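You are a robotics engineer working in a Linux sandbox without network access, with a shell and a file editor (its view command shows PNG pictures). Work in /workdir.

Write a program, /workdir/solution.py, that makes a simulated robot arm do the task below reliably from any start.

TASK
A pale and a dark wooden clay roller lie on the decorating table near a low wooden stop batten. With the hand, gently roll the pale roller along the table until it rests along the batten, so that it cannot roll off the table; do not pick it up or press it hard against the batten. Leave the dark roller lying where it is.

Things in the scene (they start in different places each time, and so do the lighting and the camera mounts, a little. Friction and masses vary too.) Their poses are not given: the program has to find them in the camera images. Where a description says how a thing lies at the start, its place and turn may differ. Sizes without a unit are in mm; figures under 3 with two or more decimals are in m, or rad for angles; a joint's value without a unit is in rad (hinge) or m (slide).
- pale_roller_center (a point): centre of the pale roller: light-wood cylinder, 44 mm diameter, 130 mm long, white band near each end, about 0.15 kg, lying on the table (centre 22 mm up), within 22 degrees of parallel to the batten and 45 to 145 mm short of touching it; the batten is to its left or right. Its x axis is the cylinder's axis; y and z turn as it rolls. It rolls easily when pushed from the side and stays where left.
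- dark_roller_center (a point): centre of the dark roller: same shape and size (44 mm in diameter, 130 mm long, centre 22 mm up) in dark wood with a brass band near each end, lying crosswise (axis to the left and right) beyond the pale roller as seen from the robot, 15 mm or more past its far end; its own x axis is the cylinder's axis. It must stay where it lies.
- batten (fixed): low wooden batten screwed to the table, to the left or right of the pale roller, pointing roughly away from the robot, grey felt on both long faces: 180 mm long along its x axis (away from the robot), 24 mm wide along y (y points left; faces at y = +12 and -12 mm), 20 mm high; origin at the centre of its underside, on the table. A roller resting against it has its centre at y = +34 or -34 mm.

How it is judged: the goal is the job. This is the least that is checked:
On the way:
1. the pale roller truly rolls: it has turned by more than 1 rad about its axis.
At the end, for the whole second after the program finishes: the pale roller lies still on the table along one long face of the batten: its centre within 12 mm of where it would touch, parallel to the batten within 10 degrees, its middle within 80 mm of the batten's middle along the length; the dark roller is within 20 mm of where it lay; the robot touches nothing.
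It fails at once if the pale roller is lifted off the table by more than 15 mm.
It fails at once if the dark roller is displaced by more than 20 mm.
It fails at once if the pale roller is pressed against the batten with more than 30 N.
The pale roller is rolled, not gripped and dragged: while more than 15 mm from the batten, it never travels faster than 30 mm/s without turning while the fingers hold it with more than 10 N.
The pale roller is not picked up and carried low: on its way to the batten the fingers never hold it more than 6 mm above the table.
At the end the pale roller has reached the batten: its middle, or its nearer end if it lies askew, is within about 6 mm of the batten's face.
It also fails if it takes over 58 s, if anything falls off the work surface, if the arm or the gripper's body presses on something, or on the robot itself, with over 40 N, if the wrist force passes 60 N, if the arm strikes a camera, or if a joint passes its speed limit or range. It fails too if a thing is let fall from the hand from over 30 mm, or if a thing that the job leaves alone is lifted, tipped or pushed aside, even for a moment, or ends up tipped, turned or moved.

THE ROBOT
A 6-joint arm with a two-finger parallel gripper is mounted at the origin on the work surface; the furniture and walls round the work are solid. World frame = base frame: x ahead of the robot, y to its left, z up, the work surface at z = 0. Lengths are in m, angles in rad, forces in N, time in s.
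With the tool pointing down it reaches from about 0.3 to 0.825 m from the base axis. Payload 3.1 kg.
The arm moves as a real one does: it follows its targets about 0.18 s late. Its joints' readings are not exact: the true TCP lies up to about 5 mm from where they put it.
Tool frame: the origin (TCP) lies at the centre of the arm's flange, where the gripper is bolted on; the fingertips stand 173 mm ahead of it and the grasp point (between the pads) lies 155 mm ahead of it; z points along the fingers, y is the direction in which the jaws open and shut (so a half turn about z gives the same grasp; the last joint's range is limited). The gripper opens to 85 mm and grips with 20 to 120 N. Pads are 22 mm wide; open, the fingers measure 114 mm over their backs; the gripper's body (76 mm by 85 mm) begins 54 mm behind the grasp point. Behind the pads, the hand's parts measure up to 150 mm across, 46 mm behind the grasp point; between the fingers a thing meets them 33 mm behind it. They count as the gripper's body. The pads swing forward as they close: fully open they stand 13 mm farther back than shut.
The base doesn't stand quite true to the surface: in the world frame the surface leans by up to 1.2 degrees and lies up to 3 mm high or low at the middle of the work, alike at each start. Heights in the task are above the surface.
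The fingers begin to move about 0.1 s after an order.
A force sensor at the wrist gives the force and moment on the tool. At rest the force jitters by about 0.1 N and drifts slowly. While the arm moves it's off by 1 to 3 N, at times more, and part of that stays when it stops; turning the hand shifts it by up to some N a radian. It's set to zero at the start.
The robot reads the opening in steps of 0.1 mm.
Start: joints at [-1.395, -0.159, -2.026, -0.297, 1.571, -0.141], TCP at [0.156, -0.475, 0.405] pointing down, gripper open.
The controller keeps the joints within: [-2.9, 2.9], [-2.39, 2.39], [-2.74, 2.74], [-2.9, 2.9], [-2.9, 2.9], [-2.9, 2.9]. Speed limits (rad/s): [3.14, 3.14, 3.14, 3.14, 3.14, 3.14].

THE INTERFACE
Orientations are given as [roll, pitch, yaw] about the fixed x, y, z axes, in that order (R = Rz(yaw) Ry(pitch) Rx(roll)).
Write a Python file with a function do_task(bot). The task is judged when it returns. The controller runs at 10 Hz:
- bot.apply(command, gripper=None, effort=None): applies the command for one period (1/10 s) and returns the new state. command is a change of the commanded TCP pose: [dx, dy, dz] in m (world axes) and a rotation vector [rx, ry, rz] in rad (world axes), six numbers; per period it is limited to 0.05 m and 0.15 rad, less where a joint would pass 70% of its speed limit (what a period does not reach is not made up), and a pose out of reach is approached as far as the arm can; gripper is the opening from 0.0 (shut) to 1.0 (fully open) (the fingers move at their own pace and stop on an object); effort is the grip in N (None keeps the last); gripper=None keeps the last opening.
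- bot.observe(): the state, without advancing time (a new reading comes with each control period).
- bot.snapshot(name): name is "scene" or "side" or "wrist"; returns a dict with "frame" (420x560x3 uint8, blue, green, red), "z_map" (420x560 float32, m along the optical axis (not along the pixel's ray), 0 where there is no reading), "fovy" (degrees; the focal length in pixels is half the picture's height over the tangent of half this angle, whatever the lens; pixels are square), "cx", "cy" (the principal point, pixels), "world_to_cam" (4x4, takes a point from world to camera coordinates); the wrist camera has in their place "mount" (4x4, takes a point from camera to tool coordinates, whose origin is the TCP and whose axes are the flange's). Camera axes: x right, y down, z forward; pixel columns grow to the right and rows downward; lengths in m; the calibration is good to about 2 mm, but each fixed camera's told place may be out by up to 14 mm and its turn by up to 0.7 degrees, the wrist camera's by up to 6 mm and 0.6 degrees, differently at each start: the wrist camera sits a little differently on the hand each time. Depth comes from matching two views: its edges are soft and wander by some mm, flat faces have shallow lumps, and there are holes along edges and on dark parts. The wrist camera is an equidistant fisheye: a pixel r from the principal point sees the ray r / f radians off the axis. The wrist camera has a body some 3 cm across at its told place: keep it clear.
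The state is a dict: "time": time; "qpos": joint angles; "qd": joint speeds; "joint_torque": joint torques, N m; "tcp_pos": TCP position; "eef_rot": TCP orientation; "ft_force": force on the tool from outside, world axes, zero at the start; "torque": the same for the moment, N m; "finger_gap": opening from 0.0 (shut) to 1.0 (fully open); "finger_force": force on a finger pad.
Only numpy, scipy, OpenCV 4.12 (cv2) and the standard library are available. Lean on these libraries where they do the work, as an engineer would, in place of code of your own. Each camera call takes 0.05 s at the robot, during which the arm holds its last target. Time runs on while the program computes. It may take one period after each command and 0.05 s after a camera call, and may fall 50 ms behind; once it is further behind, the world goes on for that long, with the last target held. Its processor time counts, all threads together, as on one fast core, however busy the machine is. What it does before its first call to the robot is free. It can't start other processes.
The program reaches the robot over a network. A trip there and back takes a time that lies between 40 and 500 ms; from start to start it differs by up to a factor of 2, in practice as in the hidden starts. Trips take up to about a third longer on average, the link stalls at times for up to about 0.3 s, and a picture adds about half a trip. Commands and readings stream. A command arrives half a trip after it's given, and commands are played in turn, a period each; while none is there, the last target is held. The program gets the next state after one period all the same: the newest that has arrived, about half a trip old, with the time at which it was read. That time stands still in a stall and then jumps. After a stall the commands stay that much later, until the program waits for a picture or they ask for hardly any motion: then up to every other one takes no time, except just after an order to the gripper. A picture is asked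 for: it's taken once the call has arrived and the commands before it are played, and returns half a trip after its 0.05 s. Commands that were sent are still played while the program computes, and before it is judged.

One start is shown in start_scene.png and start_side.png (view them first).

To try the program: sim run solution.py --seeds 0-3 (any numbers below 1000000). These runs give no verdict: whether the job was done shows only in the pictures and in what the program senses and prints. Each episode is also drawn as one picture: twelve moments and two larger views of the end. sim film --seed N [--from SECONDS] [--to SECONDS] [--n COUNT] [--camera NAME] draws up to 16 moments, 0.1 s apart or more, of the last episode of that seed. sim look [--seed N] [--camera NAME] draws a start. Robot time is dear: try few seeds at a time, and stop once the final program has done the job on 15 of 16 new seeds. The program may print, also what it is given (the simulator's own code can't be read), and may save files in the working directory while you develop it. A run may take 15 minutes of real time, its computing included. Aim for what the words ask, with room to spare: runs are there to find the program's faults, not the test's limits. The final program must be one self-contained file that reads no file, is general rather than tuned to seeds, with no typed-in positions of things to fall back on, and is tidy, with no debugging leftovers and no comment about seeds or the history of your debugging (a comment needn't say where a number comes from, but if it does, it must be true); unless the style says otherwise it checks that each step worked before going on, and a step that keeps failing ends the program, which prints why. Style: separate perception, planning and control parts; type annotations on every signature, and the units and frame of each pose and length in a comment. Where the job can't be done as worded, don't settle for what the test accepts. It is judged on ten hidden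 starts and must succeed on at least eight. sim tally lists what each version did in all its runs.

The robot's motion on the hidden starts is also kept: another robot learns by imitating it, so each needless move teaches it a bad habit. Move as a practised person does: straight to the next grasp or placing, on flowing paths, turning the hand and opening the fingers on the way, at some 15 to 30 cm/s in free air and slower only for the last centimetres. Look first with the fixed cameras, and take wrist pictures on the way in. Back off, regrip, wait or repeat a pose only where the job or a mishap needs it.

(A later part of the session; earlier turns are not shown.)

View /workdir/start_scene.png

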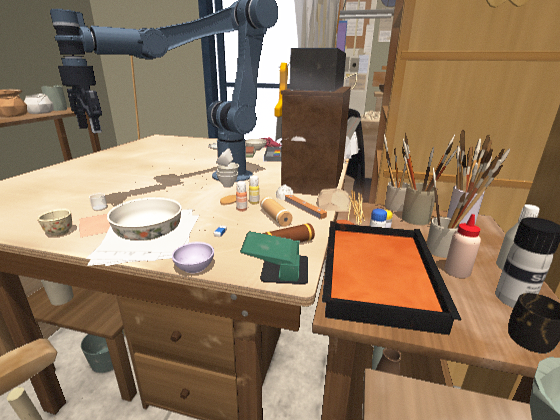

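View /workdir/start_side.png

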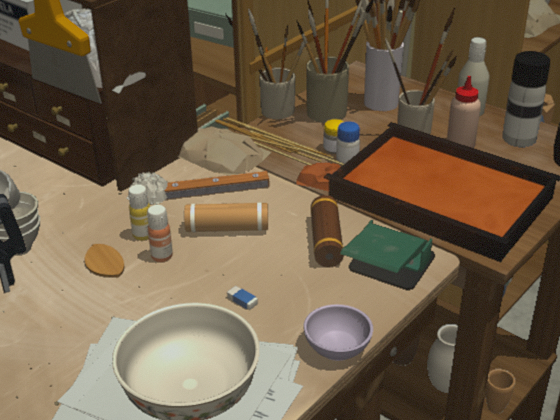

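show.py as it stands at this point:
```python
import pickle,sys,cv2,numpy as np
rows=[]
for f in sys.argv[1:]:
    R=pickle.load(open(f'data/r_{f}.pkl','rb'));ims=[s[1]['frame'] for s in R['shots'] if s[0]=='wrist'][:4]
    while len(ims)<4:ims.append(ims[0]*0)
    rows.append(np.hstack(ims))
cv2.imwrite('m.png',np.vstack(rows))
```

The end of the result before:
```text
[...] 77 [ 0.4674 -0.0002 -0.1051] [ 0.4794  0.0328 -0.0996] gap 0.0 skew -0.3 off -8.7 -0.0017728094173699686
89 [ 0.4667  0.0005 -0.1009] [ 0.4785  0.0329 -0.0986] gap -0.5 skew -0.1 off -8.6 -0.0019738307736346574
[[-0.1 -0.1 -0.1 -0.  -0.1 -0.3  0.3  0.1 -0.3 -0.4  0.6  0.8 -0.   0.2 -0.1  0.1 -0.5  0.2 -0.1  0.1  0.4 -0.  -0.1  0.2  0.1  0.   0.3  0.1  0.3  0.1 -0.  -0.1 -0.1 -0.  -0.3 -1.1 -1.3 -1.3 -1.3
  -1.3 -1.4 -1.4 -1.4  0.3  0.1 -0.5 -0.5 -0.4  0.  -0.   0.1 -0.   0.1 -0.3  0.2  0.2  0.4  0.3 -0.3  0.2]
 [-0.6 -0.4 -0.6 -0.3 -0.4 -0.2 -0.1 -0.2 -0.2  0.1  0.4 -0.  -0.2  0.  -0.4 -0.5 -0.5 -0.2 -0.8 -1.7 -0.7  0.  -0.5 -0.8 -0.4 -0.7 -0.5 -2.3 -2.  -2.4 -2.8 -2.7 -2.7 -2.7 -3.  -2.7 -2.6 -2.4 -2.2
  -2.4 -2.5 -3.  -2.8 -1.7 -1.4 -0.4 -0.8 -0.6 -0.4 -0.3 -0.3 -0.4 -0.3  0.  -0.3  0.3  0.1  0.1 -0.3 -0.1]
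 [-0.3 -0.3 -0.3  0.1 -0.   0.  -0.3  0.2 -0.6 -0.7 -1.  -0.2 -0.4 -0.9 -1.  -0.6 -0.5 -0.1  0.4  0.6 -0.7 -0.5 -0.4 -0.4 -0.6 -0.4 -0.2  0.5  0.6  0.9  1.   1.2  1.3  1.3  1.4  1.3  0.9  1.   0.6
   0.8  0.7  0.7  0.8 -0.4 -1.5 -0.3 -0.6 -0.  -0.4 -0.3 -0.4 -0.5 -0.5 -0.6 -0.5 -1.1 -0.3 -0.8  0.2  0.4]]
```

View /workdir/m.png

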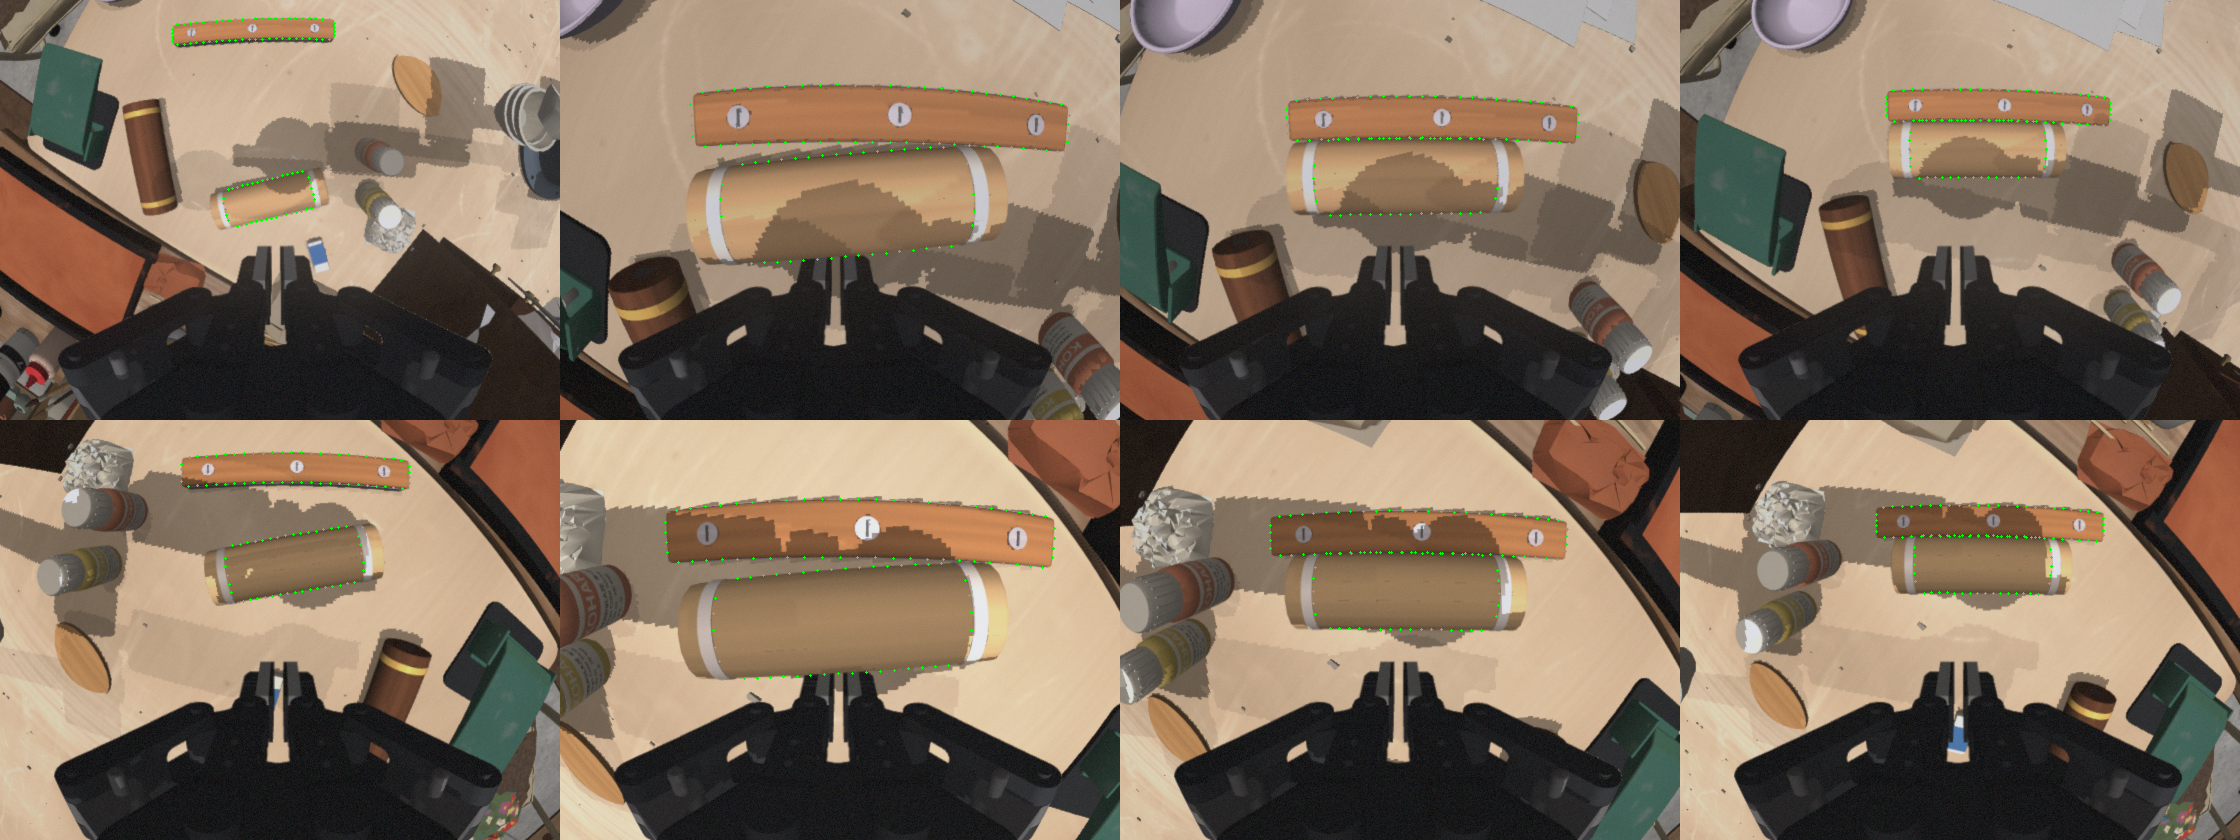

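```bash
cd /workdir; cat solution.py wrap.txt > dev.py; sim run dev.py --seeds 3,7,9,28
cat dev.py > dev2.py; cat >> dev2.py <<'E'
_follow=Robot.follow
def _f(self,path,guarded=True):
    low=np.nonzero(path[:,2]<.0125)[0]
    if guarded and len(path)>15:
        a=low[0];m=a+8;n=a+11
        for seg in (path[:a+1],path[a+1:m],path[m:n]):_follow(self,seg);self.wrist_view()
        path=path[n:]
    _follow(self,path,guarded)
Robot.follow=_f
E
sim run dev2.py --seeds 1
```

```text
seed 3: ran (11.35 s, 0.28 s of it while the program computed)
  peaks (forces smoothed over 0.04 s; joint_speed as a share of its limit): {'wrist_N': 5.19, 'joint_speed': 0.3}
  printed:
    Stopped: other things leave no way to roll the pale roller up to the batten.
    0 find_layout gap 111.5 skew 2.1 off -49.0
    30 refine_layout gap 116.2 skew 2.6 off -46.4
    30 plan final False n 49 clear 10.0 cost 0.0 lane -21.4 pred off -6 travel 113
    data/r_70251.pkl
seed 7: ran (19.02 s, 0.15 s of it while the program computed)
  peaks (forces smoothed over 0.04 s; joint_speed as a share of its limit): {'wrist_N': 4.15, 'joint_speed': 0.28}
  printed:
    The roller rests along the batten: gap 0.4 mm, skew -0.1 degrees, 29 mm from the batten's middle.
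    0 find_layout gap 166.6 skew -13.8 off 36.4
    28 refine_layout gap 171.0 skew -13.7 off 35.8
    28 plan final False n 52 clear 10.0 cost 0.0 lane -18.4 pred off -3 travel 161
    82 plan final True n 44 clear 10.0 cost 0.0 lane 10.0 pred off 31 travel 149
    128 refine_layout gap 7.0 skew -6.5 off 31.8
    128 seat 7.6 fingers 7.6 roller 6.8 grip -1
    148 refine_layout gap 0.4 skew -0.1 off 29.0
    data/r_68694.pkl
seed 9: ran (11.64 s, 0.12 s of it while the program computed)
  peaks (forces smoothed over 0.04 s; joint_speed as a share of its limit): {'wrist_N': 4.29, 'joint_speed': 0.27}
  printed:
    The roller rests along the batten: gap 0.5 mm, skew 0.5 degrees, 35 mm from the batten's middle.
    0 find_layout gap 60.6 skew 1.9 off 36.5
    30 refine_layout gap 63.0 skew 2.0 off 36.4
    30 plan final True n 29 clear 10.0 cost 2.0 lane 4.6 pred off 33 travel 61
    61 refine_layout gap 5.6 skew 2.2 off 33.9
    61 seat 5.0 fingers 5.0 roller 4.8 grip 21
    79 refine_layout gap 0.5 skew 0.5 off 34.7
    data/r_13980.pkl
seed 28: stopped at 5.61 s: the force at the wrist passed 60 N (5.61 s, 0.22 s of it while the program computed)
  peaks (forces smoothed over 0.04 s; joint_speed as a share of its limit): {'wrist_N': 62.31, 'joint_speed': 0.33}
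  printed:
    0 find_layout gap 70.4 skew 8.6 off -88.3
    28 refine_layout gap 67.5 skew 8.5 off -87.8
    28 plan final False n 39 clear 10.0 cost 0.0 lane 10.0 pred off -68 travel 66
    data/r_27132.pkl
seed 3 drawn, picture: /workdir/pics/film_27_3.png
seed 7 drawn, picture: /workdir/pics/film_27_7.png
seed 9 drawn, picture: /workdir/pics/film_27_9.png
seed 28 drawn, picture: /workdir/pics/film_27_28.png
4 run
seed 1: ran (12.36 s, 0.08 s of it while the program computed)
  peaks (forces smoothed over 0.04 s; joint_speed as a share of its limit): {'wrist_N': 1.78, 'joint_speed': 0.29}
  printed:
    The roller rests along the batten: gap -0.2 mm, skew 0.5 degrees, 9 mm from the batten's middle.
    0 find_layout gap 31.5 skew 5.0 off -5.8
    31 refine_layout gap 35.4 skew 4.9 off -7.5
    31 plan final True n 24 clear 10.0 cost 0.0 lane 10.0 pred off -12 travel 30
    63 refine_layout gap 5.0 skew 4.8 off -10.2
    63 seat 5.6 fingers 5.6 roller 5.2 grip -2
    81 refine_layout gap -0.2 skew 0.5 off -9.3
    data/r_18790.pkl
seed 1 drawn, picture: /workdir/pics/film_28_1.png
1 run
```

```bash
cd /workdir; sim film --seed 28 --from 4.3 --to 5.6 --n 12 --camera side; python3 show.py 70251 68694 13980 27132; python3 - <<'E'
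import pickle,numpy as np
np.set_printoptions(precision=4,suppress=True,linewidth=200)
for f,a in (('27132',28),('70251',30)):
  R=pickle.load(open(f'data/r_{f}.pkl','rb'));t=np.array([.156,-.475,.405,-1.254])
  for k,(c,s) in enumerate(R['log']):
    t=t+c[[0,1,2,5]]
    if k>=a:print(k,round(s['time'],2),t,s['tcp_pos'],s['ft_force'].round(1),s['torque'].round(2))
  for c in R['calls']:
    if c[0]=='refine_layout':print(c[2])
E
```

View /workdir/m.png

```text
picture: /workdir/pics/part_0_28.png
28 4.07 [ 0.425  -0.0303  0.2996 -1.7772] [ 0.4266 -0.0294  0.3006] [-0.2 -0.1 -0.3] [ 0.02  0.01 -0.  ]
29 4.14 [ 0.4182 -0.0336  0.2947 -1.7655] [ 0.4266 -0.0294  0.3006] [-0.2 -0.  -0.2] [0.02 0.01 0.  ]
30 4.26 [ 0.4066 -0.0393  0.2862 -1.7453] [ 0.4266 -0.0294  0.3007] [-0.2 -0.  -0.2] [0.02 0.01 0.  ]
31 4.35 [ 0.393  -0.0459  0.2763 -1.7219] [ 0.4267 -0.0294  0.3007] [-0.2 -0.2 -0.4] [ 0.02  0.01 -0.  ]
32 4.47 [ 0.3795 -0.0524  0.2665 -1.6985] [ 0.4268 -0.0295  0.3013] [-0.1  0.4 -0.1] [ 0.05 -0.01 -0.  ]
33 4.57 [ 0.366  -0.059   0.2566 -1.675 ] [ 0.423  -0.0316  0.2981] [-0.1  0.6 -0.8] [ 0.05 -0.03 -0.  ]
34 4.62 [ 0.3532 -0.0652  0.2463 -1.6529] [ 0.4182 -0.0339  0.2942] [-0.3  0.5  0.2] [ 0.03 -0.01 -0.  ]
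35 4.71 [ 0.3435 -0.0699  0.2341 -1.6361] [ 0.4096 -0.0382  0.2879] [-0.5  0.7  0. ] [ 0.03 -0.   -0.  ]
36 4.87 [ 0.3387 -0.0723  0.2196 -1.6278] [ 0.3898 -0.048   0.2735] [0.6 0.5 0.2] [ 0.01  0.01 -0.  ]
37 4.97 [ 0.3375 -0.0728  0.205  -1.6258] [ 0.3766 -0.0546  0.2639] [-0.4  0.8 -0.1] [ 0.02  0.02 -0.  ]
38 5.06 [ 0.3377 -0.0728  0.1935 -1.6258] [ 0.365  -0.0603  0.2549] [-0.7  0.2 -0.2] [0.   0.05 0.  ]
39 5.17 [ 0.3385 -0.0729  0.1866 -1.6258] [ 0.354  -0.0658  0.2453] [-1.3  0.  -1. ] [0.01 0.08 0.  ]
40 5.26 [ 0.3401 -0.073   0.1836 -1.6258] [ 0.3473 -0.0694  0.2356] [ 0.4 -0.4 -0.3] [-0.    0.05 -0.  ]
41 5.34 [ 0.3424 -0.0731  0.1829 -1.6258] [ 0.3444 -0.0717  0.2252] [-0.6 -0.3  0.3] [ 0.01  0.04 -0.  ]
('L', array([ 0.4244, -0.0776, -0.055 ]), array([ 0.4898, -0.1948, -0.2042]))
30 4.25 [ 0.4172 -0.1248  0.3471  1.6001] [ 0.4185 -0.1251  0.3485] [-0.4  0.  -0.5] [0.01 0.01 0.  ]
31 4.34 [ 0.4112 -0.1242  0.3403  1.6032] [ 0.4185 -0.1251  0.3486] [-0.5 -0.1 -0.5] [0.01 0.01 0.  ]
32 4.43 [ 0.4009 -0.1232  0.3287  1.6086] [ 0.4186 -0.1251  0.3486] [-0.5 -0.2 -0.4] [0.02 0.01 0.  ]
33 4.53 [ 0.3889 -0.122   0.3151  1.6148] [ 0.4186 -0.1251  0.3486] [-0.5 -0.2 -0.4] [0.02 0.01 0.01]
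34 4.63 [ 0.377  -0.1208  0.3016  1.621 ] [ 0.4187 -0.1251  0.3491] [-0.7  0.1 -0.6] [ 0.02  0.02 -0.  ]
35 4.73 [ 0.365  -0.1196  0.2881  1.6273] [ 0.4171 -0.1246  0.347 ] [ 0.5  0.1 -0. ] [ 0.01 -0.03 -0.  ]
36 4.84 [ 0.3531 -0.1184  0.2745  1.6335] [ 0.4097 -0.1233  0.3373] [-0.6  0.4 -1.7] [ 0.03  0.01 -0.  ]
37 4.94 [ 0.3414 -0.1173  0.2609  1.6396] [ 0.4016 -0.1225  0.3283] [-0.7 -0.  -0.4] [ 0.02 -0.01  0.  ]
38 5.05 [ 0.3318 -0.1163  0.2465  1.6446] [ 0.3903 -0.1214  0.3154] [-0.3 -0.6 -0.9] [0.02 0.02 0.  ]
39 5.15 [ 0.3265 -0.1158  0.2308  1.6474] [ 0.3794 -0.1204  0.3031] [-0.  -0.2 -0.1] [0.01 0.01 0.  ]
40 5.24 [ 0.3251 -0.1157  0.2152  1.6481] [ 0.3689 -0.1195  0.2912] [ 0.  -1.2  0.3] [0.01 0.01 0.  ]
41 5.33 [ 0.3252 -0.1157  0.2027  1.6481] [ 0.3591 -0.1186  0.2801] [ 0.1 -0.7 -0.3] [0.01 0.01 0.  ]
42 5.44 [ 0.3257 -0.1156  0.1946  1.6481] [ 0.346  -0.1174  0.2643] [-0.4 -0.4 -0.4] [0.01 0.02 0.  ]
43 5.52 [ 0.3271 -0.1155  0.1909  1.6481] [ 0.3391 -0.1167  0.2549] [-0.7 -0.2 -0.2] [0.01 0.02 0.  ]
44 5.62 [ 0.3294 -0.1153  0.1899  1.6481] [ 0.3329 -0.1162  0.2401] [-0.6 -0.  -0.5] [0.02 0.05 0.01]
45 5.72 [ 0.3318 -0.1151  0.1899  1.6481] [ 0.3313 -0.1166  0.2244] [-1.1 -0.   0.3] [ 0.02  0.03 -0.  ]
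46 5.83 [ 0.3343 -0.115   0.1899  1.6481] [ 0.3321 -0.1172  0.2119] [-0.1 -0.1 -0.9] [0.02 0.01 0.  ]
47 5.92 [ 0.3368 -0.1148  0.1899  1.6481] [ 0.3327 -0.1192  0.2036] [-0.5  0.2 -1. ] [ 0.01 -0.03  0.  ]
48 6.03 [ 0.3393 -0.1146  0.19    1.6481] [ 0.3329 -0.1214  0.1965] [-0.3  0.2 -0.5] [ 0.05 -0.01 -0.  ]
49 6.07 [ 0.3418 -0.1144  0.19    1.6481] [ 0.3332 -0.1211  0.1949] [-0.3 -0.2 -0.6] [ 0.03  0.   -0.  ]
50 6.23 [ 0.3443 -0.1142  0.19    1.6481] [ 0.3353 -0.1193  0.1907] [-3.1 -0.5  1. ] [-0.03  0.36  0.01]
51 6.32 [ 0.3468 -0.114   0.19    1.6481] [ 0.3379 -0.1186  0.1908] [-2.  -0.2 -0.1] [-0.02  0.24 -0.  ]
52 6.44 [ 0.3493 -0.1138  0.19    1.6481] [ 0.3416 -0.1176  0.1908] [-1.4 -0.3 -0.8] [-0.01  0.18  0.  ]
53 6.54 [ 0.3518 -0.1136  0.1901  1.6481] [ 0.3444 -0.1171  0.1909] [-1.5 -0.2 -0.8] [0.   0.17 0.  ]
54 6.64 [ 0.3543 -0.1134  0.1901  1.6481] [ 0.3471 -0.1168  0.191 ] [-1.2  0.1 -0.7] [-0.    0.16  0.  ]
55 6.68 [ 0.3568 -0.1132  0.1901  1.6481] [ 0.3482 -0.1166  0.191 ] [-1.4  0.1 -0.8] [-0.01  0.16  0.  ]
56 6.85 [ 0.3593 -0.113   0.1901  1.6481] [ 0.3522 -0.1163  0.1911] [-1.4 -0.2 -1.2] [-0.    0.16  0.01]
57 6.92 [ 0.3618 -0.1128  0.1901  1.6481] [ 0.3538 -0.1162  0.1912] [-0.9 -0.3 -1. ] [0.   0.15 0.01]
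58 7.03 [ 0.3642 -0.1126  0.1902  1.6481] [ 0.3567 -0.116   0.1913] [-1.1 -0.5 -1.2] [-0.    0.15  0.01]
59 7.12 [ 0.3667 -0.1124  0.1902  1.6481] [ 0.359  -0.1158  0.1914] [-0.9 -0.3 -1.5] [-0.01  0.14  0.01]
60 7.22 [ 0.3692 -0.1122  0.1902  1.6481] [ 0.3615 -0.1157  0.1915] [-0.8 -0.1 -1.2] [-0.    0.15  0.01]
61 7.32 [ 0.3717 -0.1121  0.1902  1.6481] [ 0.3638 -0.1155  0.1917] [-1.4 -0.3 -1.2] [-0.    0.15  0.01]
62 7.45 [ 0.3739 -0.1119  0.1902  1.6481] [ 0.3672 -0.1153  0.1919] [-1.2 -0.1 -1.1] [-0.    0.14  0.01]
63 7.54 [ 0.3754 -0.1118  0.1902  1.6481] [ 0.3695 -0.1151  0.1919] [-0.8 -0.3 -1. ] [ 0.    0.14 -0.  ]
64 7.62 [ 0.3759 -0.1117  0.1903  1.6481] [ 0.3715 -0.115   0.1918] [-2.2 -0.2  0.9] [-0.01  0.33  0.01]
65 7.72 [ 0.3759 -0.1117  0.1903  1.6481] [ 0.374  -0.1148  0.1918] [-3.  -0.6  1.9] [-0.02  0.43  0.01]
66 7.84 [ 0.3754 -0.1118  0.1907  1.6481] [ 0.3768 -0.1146  0.1916] [-3.2 -0.8  1.8] [-0.03  0.42  0.01]
67 7.89 [ 0.3738 -0.1119  0.1937  1.6481] [ 0.3779 -0.1145  0.1916] [-3.1 -0.4  2.2] [-0.02  0.43  0.01]
68 8.0 [ 0.372  -0.112   0.2023  1.6481] [ 0.3799 -0.1143  0.1915] [-3.3 -0.4  2.1] [-0.03  0.45  0.01]
69 8.12 [ 0.3711 -0.1121  0.2167  1.6481] [ 0.3812 -0.1141  0.1915] [-3.  -0.6  2.1] [-0.01  0.43  0.02]
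70 8.22 [ 0.3732 -0.1131  0.2317  1.6469] [ 0.3816 -0.1141  0.1914] [-3.  -0.6  1.6] [-0.03  0.41  0.  ]
71 8.32 [ 0.3814 -0.1168  0.2409  1.6425] [ 0.3815 -0.1139  0.1909] [-0.2 -0.2 -0.3] [ 0.02 -0.02  0.01]
72 8.43 [ 0.3955 -0.1232  0.2436  1.6349] [ 0.3811 -0.1138  0.1936] [-0.2 -0.5 -0.7] [ 0.01 -0.    0.  ]
73 8.52 [ 0.4119 -0.1306  0.2438  1.6262] [ 0.3806 -0.1135  0.1996] [ 0.5 -0.3 -0.6] [ 0.01 -0.    0.  ]
74 8.63 [ 0.4283 -0.1381  0.2441  1.6174] [ 0.3787 -0.1127  0.2111] [-0.9  0.3 -1.1] [0.04 0.04 0.  ]
75 8.72 [ 0.4427 -0.1446  0.2443  1.6096] [ 0.3799 -0.1132  0.2228] [-0.2  0.1 -0.7] [0.02 0.03 0.  ]
76 8.83 [ 0.4518 -0.1487  0.2444  1.6048] [ 0.3865 -0.1157  0.2343] [-1.3  0.4  0.2] [0.01 0.04 0.01]
77 8.91 [ 0.4548 -0.1501  0.2444  1.6032] [ 0.3945 -0.1185  0.2404] [-0.3 -0.5 -0.1] [0.02 0.02 0.01]
78 8.97 [ 0.4551 -0.1502  0.2444  1.603 ] [ 0.4024 -0.1214  0.2433] [ 0.4 -0.2 -0.6] [0.02 0.01 0.  ]
79 9.15 [ 0.4551 -0.1502  0.2444  1.603 ] [ 0.4299 -0.1341  0.2458] [ 0.4 -0.4 -0.5] [-0.    0.01  0.  ]
80 9.22 [ 0.4551 -0.1502  0.2444  1.603 ] [ 0.4406 -0.139   0.2461] [-0.  -0.1 -0.6] [-0.   -0.02  0.  ]
('L', array([ 0.4118, -0.1089,  0.0773]), array([0.4533, 0.0426, 0.0322]))
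```

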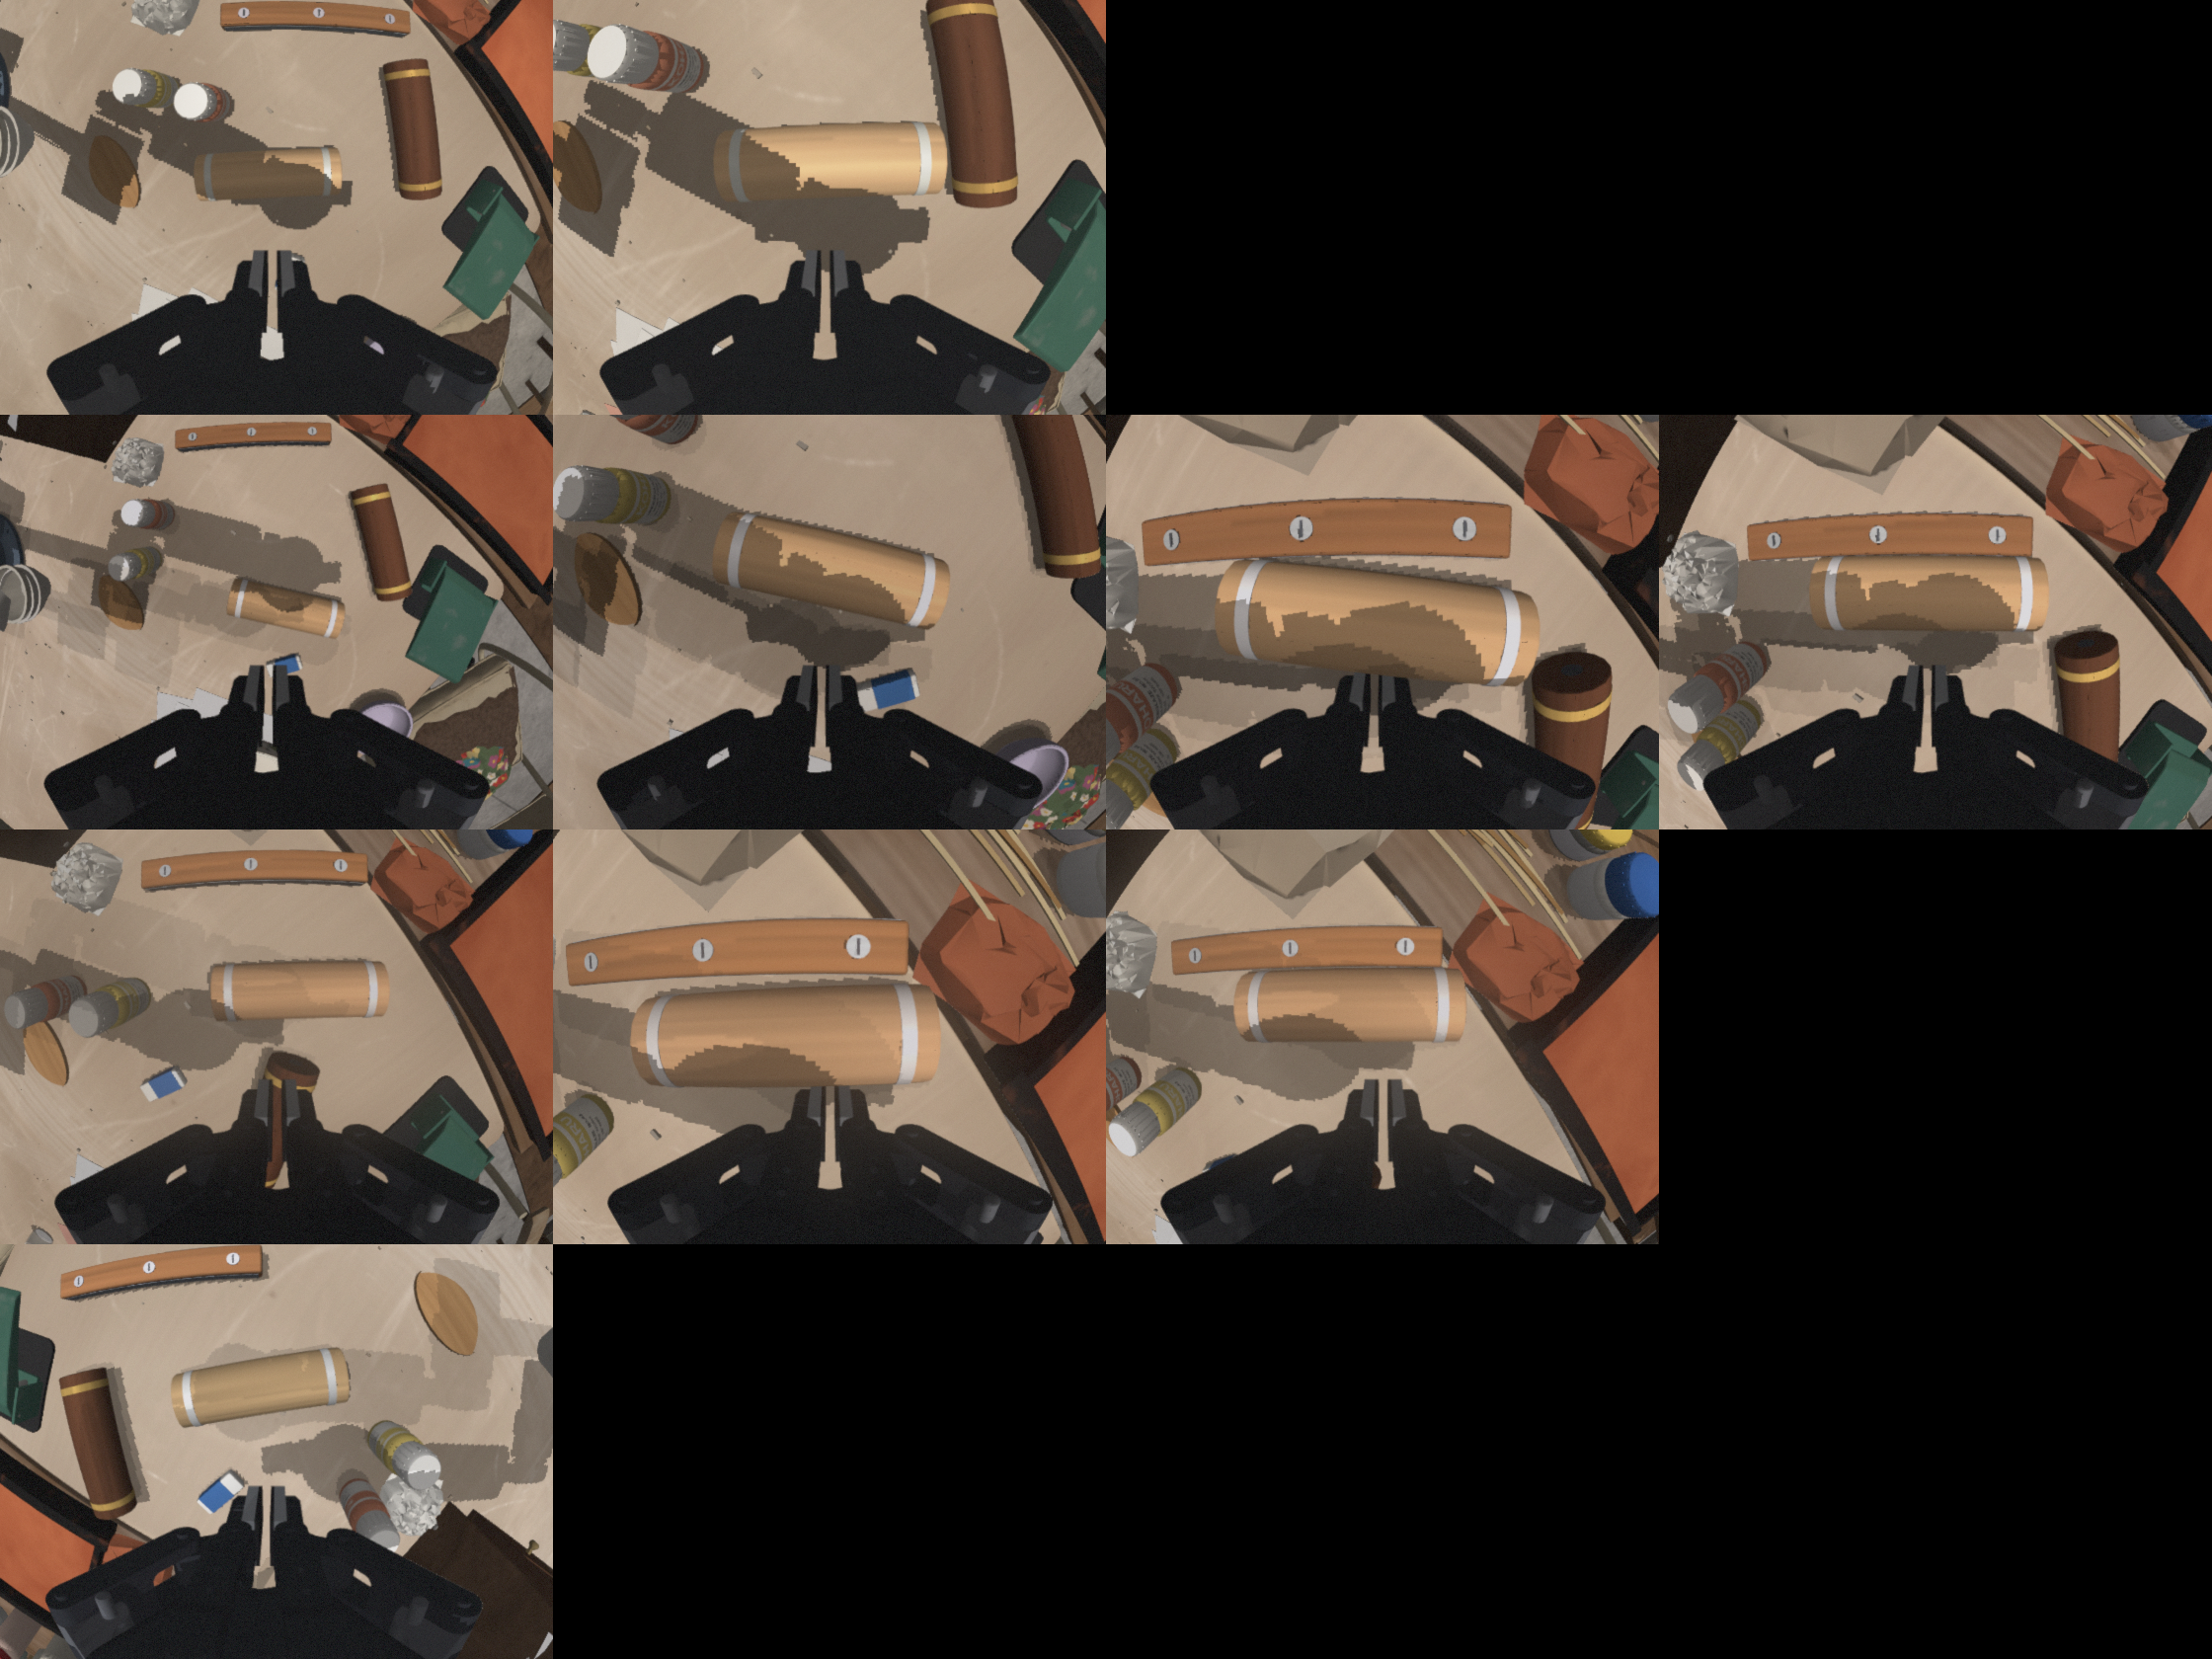

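```bash
cd /workdir; python3 - <<'E'
import pickle,numpy as np
np.set_printoptions(precision=4,suppress=True,linewidth=200)
for f,a,b in (('27132',36,45),('70251',40,70)):
  R=pickle.load(open(f'data/r_{f}.pkl','rb'))
  for k,(c,s) in enumerate(R['log']):
    if a<=k<b:print(k,s['qpos'],s['tcp_pos'],s['eef_rot'],s['joint_torque'].round(1))
E
```

View /workdir/pics/part_0_28.png

```text
36 [-0.3025 -0.2915 -2.5476 -0.6861  1.571   1.4115] [ 0.3898 -0.048   0.2735] [-3.1407  0.0001 -1.714 ] [ -4.1 -16.1   8.7  -7.2  -0.8  -0.9]
37 [-0.3297 -0.3096 -2.5946 -0.7153  1.571   1.3615] [ 0.3766 -0.0546  0.2639] [-3.1405  0.     -1.6912] [ -4.1 -14.7   8.6  -7.3  -0.9  -1. ]
38 [-0.355  -0.3219 -2.6356 -0.7434  1.571   1.3171] [ 0.365  -0.0603  0.2549] [-3.141  0.    -1.672] [ -3.8 -13.5   9.4  -7.6  -0.9  -0.9]
39 [-0.3801 -0.324  -2.6764 -0.7853  1.5708  1.273 ] [ 0.354  -0.0658  0.2453] [-3.1381 -0.0011 -1.6531] [-3.8  3.3  9.1 -7.7 -0.8 -0.9]
40 [-0.3969 -0.3017 -2.7061 -0.8409  1.57    1.2435] [ 0.3473 -0.0694  0.2356] [-3.1349 -0.0031 -1.6405] [-3.8  2.8  8.2 -7.5 -0.8 -1. ]
41 [-0.4062 -0.2575 -2.724  -0.9025  1.5699  1.227 ] [ 0.3444 -0.0717  0.2252] [-3.1356 -0.0032 -1.6332] [-3.9  2.   7.8 -7.3 -1.  -0.9]
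40 [-0.4955 -0.368  -2.5334 -0.5957  1.5703 -2.1255] [ 0.3689 -0.1195  0.2912] [3.1409 0.0011 1.63  ] [ -4.  -14.7   9.4  -7.3   0.4  -0.9]
41 [-0.5058 -0.3763 -2.5763 -0.6306  1.5702 -2.1409] [ 0.3591 -0.1186  0.2801] [3.1407 0.0012 1.6351] [ -4.  -13.8   9.2  -7.3   0.3  -0.9]
42 [-0.5206 -0.3799 -2.6349 -0.6864  1.5702 -2.1625] [ 0.346  -0.1174  0.2643] [3.1401 0.0017 1.6419] [-3.8 -0.4  9.4 -7.7  0.3 -1. ]
43 [-0.5286 -0.3722 -2.6687 -0.7326  1.5702 -2.1745] [ 0.3391 -0.1167  0.2549] [3.1363 0.0044 1.6459] [-4.3  3.7  8.3 -7.2  0.4 -0.9]
44 [-0.5365 -0.3323 -2.705  -0.8091  1.5702 -2.1858] [ 0.3329 -0.1162  0.2401] [3.1361 0.0046 1.6493] [-4.1  3.5  8.9 -7.6  0.4 -0.9]
45 [-0.5398 -0.2562 -2.726  -0.9046  1.5702 -2.191 ] [ 0.3313 -0.1166  0.2244] [3.1374 0.0037 1.6511] [-4.   0.9  8.  -7.5  0.3 -0.9]
46 [-0.5401 -0.1794 -2.7332 -0.9864  1.5703 -2.1917] [ 0.3321 -0.1172  0.2119] [3.1391 0.0024 1.6516] [-2.8 -1.9  6.8 -7.5  0.2 -0.9]
47 [-0.5435 -0.122  -2.7349 -1.0449  1.5669 -2.1918] [ 0.3327 -0.1192  0.2036] [3.1415 0.0048 1.6483] [ 0.  -4.   5.2 -7.4  0.2 -0.5]
48 [-0.5486 -0.0749 -2.7351 -1.0898  1.5671 -2.1917] [ 0.3329 -0.1214  0.1965] [-3.1398  0.0032  1.6431] [ 3.9 -3.5 10.4 -7.3  0.1  0.5]
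49 [-0.5477 -0.066  -2.7351 -1.0973  1.5673 -2.1917] [ 0.3332 -0.1211  0.1949] [-3.1388  0.0022  1.6441] [ 4.  -3.7 12.3 -7.3  0.4  1.1]
50 [-0.5399 -0.0397 -2.7311 -1.1142  1.5661 -2.1836] [ 0.3353 -0.1193  0.1907] [-3.1336  0.0001  1.6437] [ 4.3 -2.9 18.3 -7.4  1.1  0.9]
51 [-0.5345 -0.0317 -2.7247 -1.1166  1.5677 -2.1797] [ 0.3379 -0.1186  0.1908] [-3.1352 -0.0006  1.6451] [ 4.3 -2.9 18.  -7.4  0.9  0.9]
52 [-0.5271 -0.0214 -2.7151 -1.1178  1.5689 -2.1741] [ 0.3416 -0.1176  0.1908] [-3.1363 -0.0013  1.647 ] [ 4.3 -3.2 18.1 -7.4  0.9  0.9]
53 [-0.522  -0.0139 -2.7078 -1.1182  1.5694 -2.1698] [ 0.3444 -0.1171  0.1909] [-3.1368 -0.0016  1.6479] [ 4.2 -3.4 18.1 -7.5  1.   0.9]
54 [-0.5175 -0.0067 -2.7005 -1.1183  1.5697 -2.1657] [ 0.3471 -0.1168  0.191 ] [-3.1371 -0.0017  1.6483] [ 4.3 -3.6 18.2 -7.5  0.8  0.9]
55 [-0.5157 -0.0038 -2.6976 -1.1183  1.5698 -2.164 ] [ 0.3482 -0.1166  0.191 ] [-3.1372 -0.0018  1.6484] [ 4.2 -3.7 18.1 -7.6  0.9  0.9]
56 [-0.5094  0.007  -2.6864 -1.1183  1.5701 -2.1578] [ 0.3522 -0.1163  0.1911] [-3.1376 -0.0018  1.6484] [ 4.2 -4.  18.3 -7.3  1.   0.9]
57 [-0.507   0.0112 -2.682  -1.1183  1.5701 -2.1554] [ 0.3538 -0.1162  0.1912] [-3.1378 -0.0017  1.6484] [ 4.2 -4.1 18.2 -7.   1.   0.9]
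58 [-0.5028  0.0188 -2.674  -1.1183  1.5702 -2.1511] [ 0.3567 -0.116   0.1913] [-3.1382 -0.0015  1.6483] [ 4.2 -4.3 18.2 -6.5  0.9  0.9]
59 [-0.4995  0.0248 -2.6676 -1.1183  1.5702 -2.1477] [ 0.359  -0.1158  0.1914] [-3.1385 -0.0013  1.6482] [ 4.3 -4.4 18.1 -6.   0.9  1. ]
60 [-0.4959  0.0312 -2.6606 -1.1183  1.5703 -2.1441] [ 0.3615 -0.1157  0.1915] [-3.139  -0.001   1.6482] [ 4.2 -4.6 18.2 -5.1  0.8  0.9]
61 [-0.4926  0.0371 -2.6542 -1.1183  1.5703 -2.1408] [ 0.3638 -0.1155  0.1917] [-3.1395 -0.0008  1.6482] [ 4.2 -4.6 18.2 -4.1  0.9  0.9]
62 [-0.4879  0.0455 -2.6448 -1.1183  1.5703 -2.136 ] [ 0.3672 -0.1153  0.1919] [-3.1403 -0.0002  1.6481] [ 4.2 -4.9 18.3 -2.2  0.9  0.9]
63 [-0.4847  0.0512 -2.6383 -1.1173  1.5704 -2.1327] [ 0.3695 -0.1151  0.1919] [-3.1402 -0.0004  1.6481] [ 4.2 -4.9 18.  -1.8  0.9  1. ]
64 [-0.4818  0.0562 -2.6324 -1.1159  1.5702 -2.1299] [ 0.3715 -0.115   0.1918] [-3.1396 -0.0006  1.648 ] [ 4.3 -4.7 18.  -1.6  0.9  0.8]
65 [-0.4785  0.0622 -2.6253 -1.1143  1.5701 -2.1264] [ 0.374  -0.1148  0.1918] [-3.1392 -0.0007  1.6479] [ 4.6 -4.6 18.  -1.6  0.9  0.9]
66 [-0.4746  0.0693 -2.6173 -1.1126  1.5701 -2.1225] [ 0.3768 -0.1146  0.1916] [-3.1386 -0.0011  1.6479] [ 4.6 -4.8 18.1 -1.6  1.   0.9]
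67 [-0.473   0.0721 -2.614  -1.112   1.5701 -2.121 ] [ 0.3779 -0.1145  0.1916] [-3.1384 -0.0012  1.648 ] [ 4.5 -4.9 17.8 -1.6  1.   0.9]
68 [-0.4702  0.0771 -2.6082 -1.1108  1.5701 -2.1182] [ 0.3799 -0.1143  0.1915] [-3.1381 -0.0013  1.6481] [ 4.5 -5.1 17.9 -1.6  1.1  1. ]
69 [-0.4684  0.0803 -2.6045 -1.1101  1.5701 -2.1165] [ 0.3812 -0.1141  0.1915] [-3.1379 -0.0015  1.6481] [ 4.6 -5.1 17.9 -1.6  1.1  0.9]
```

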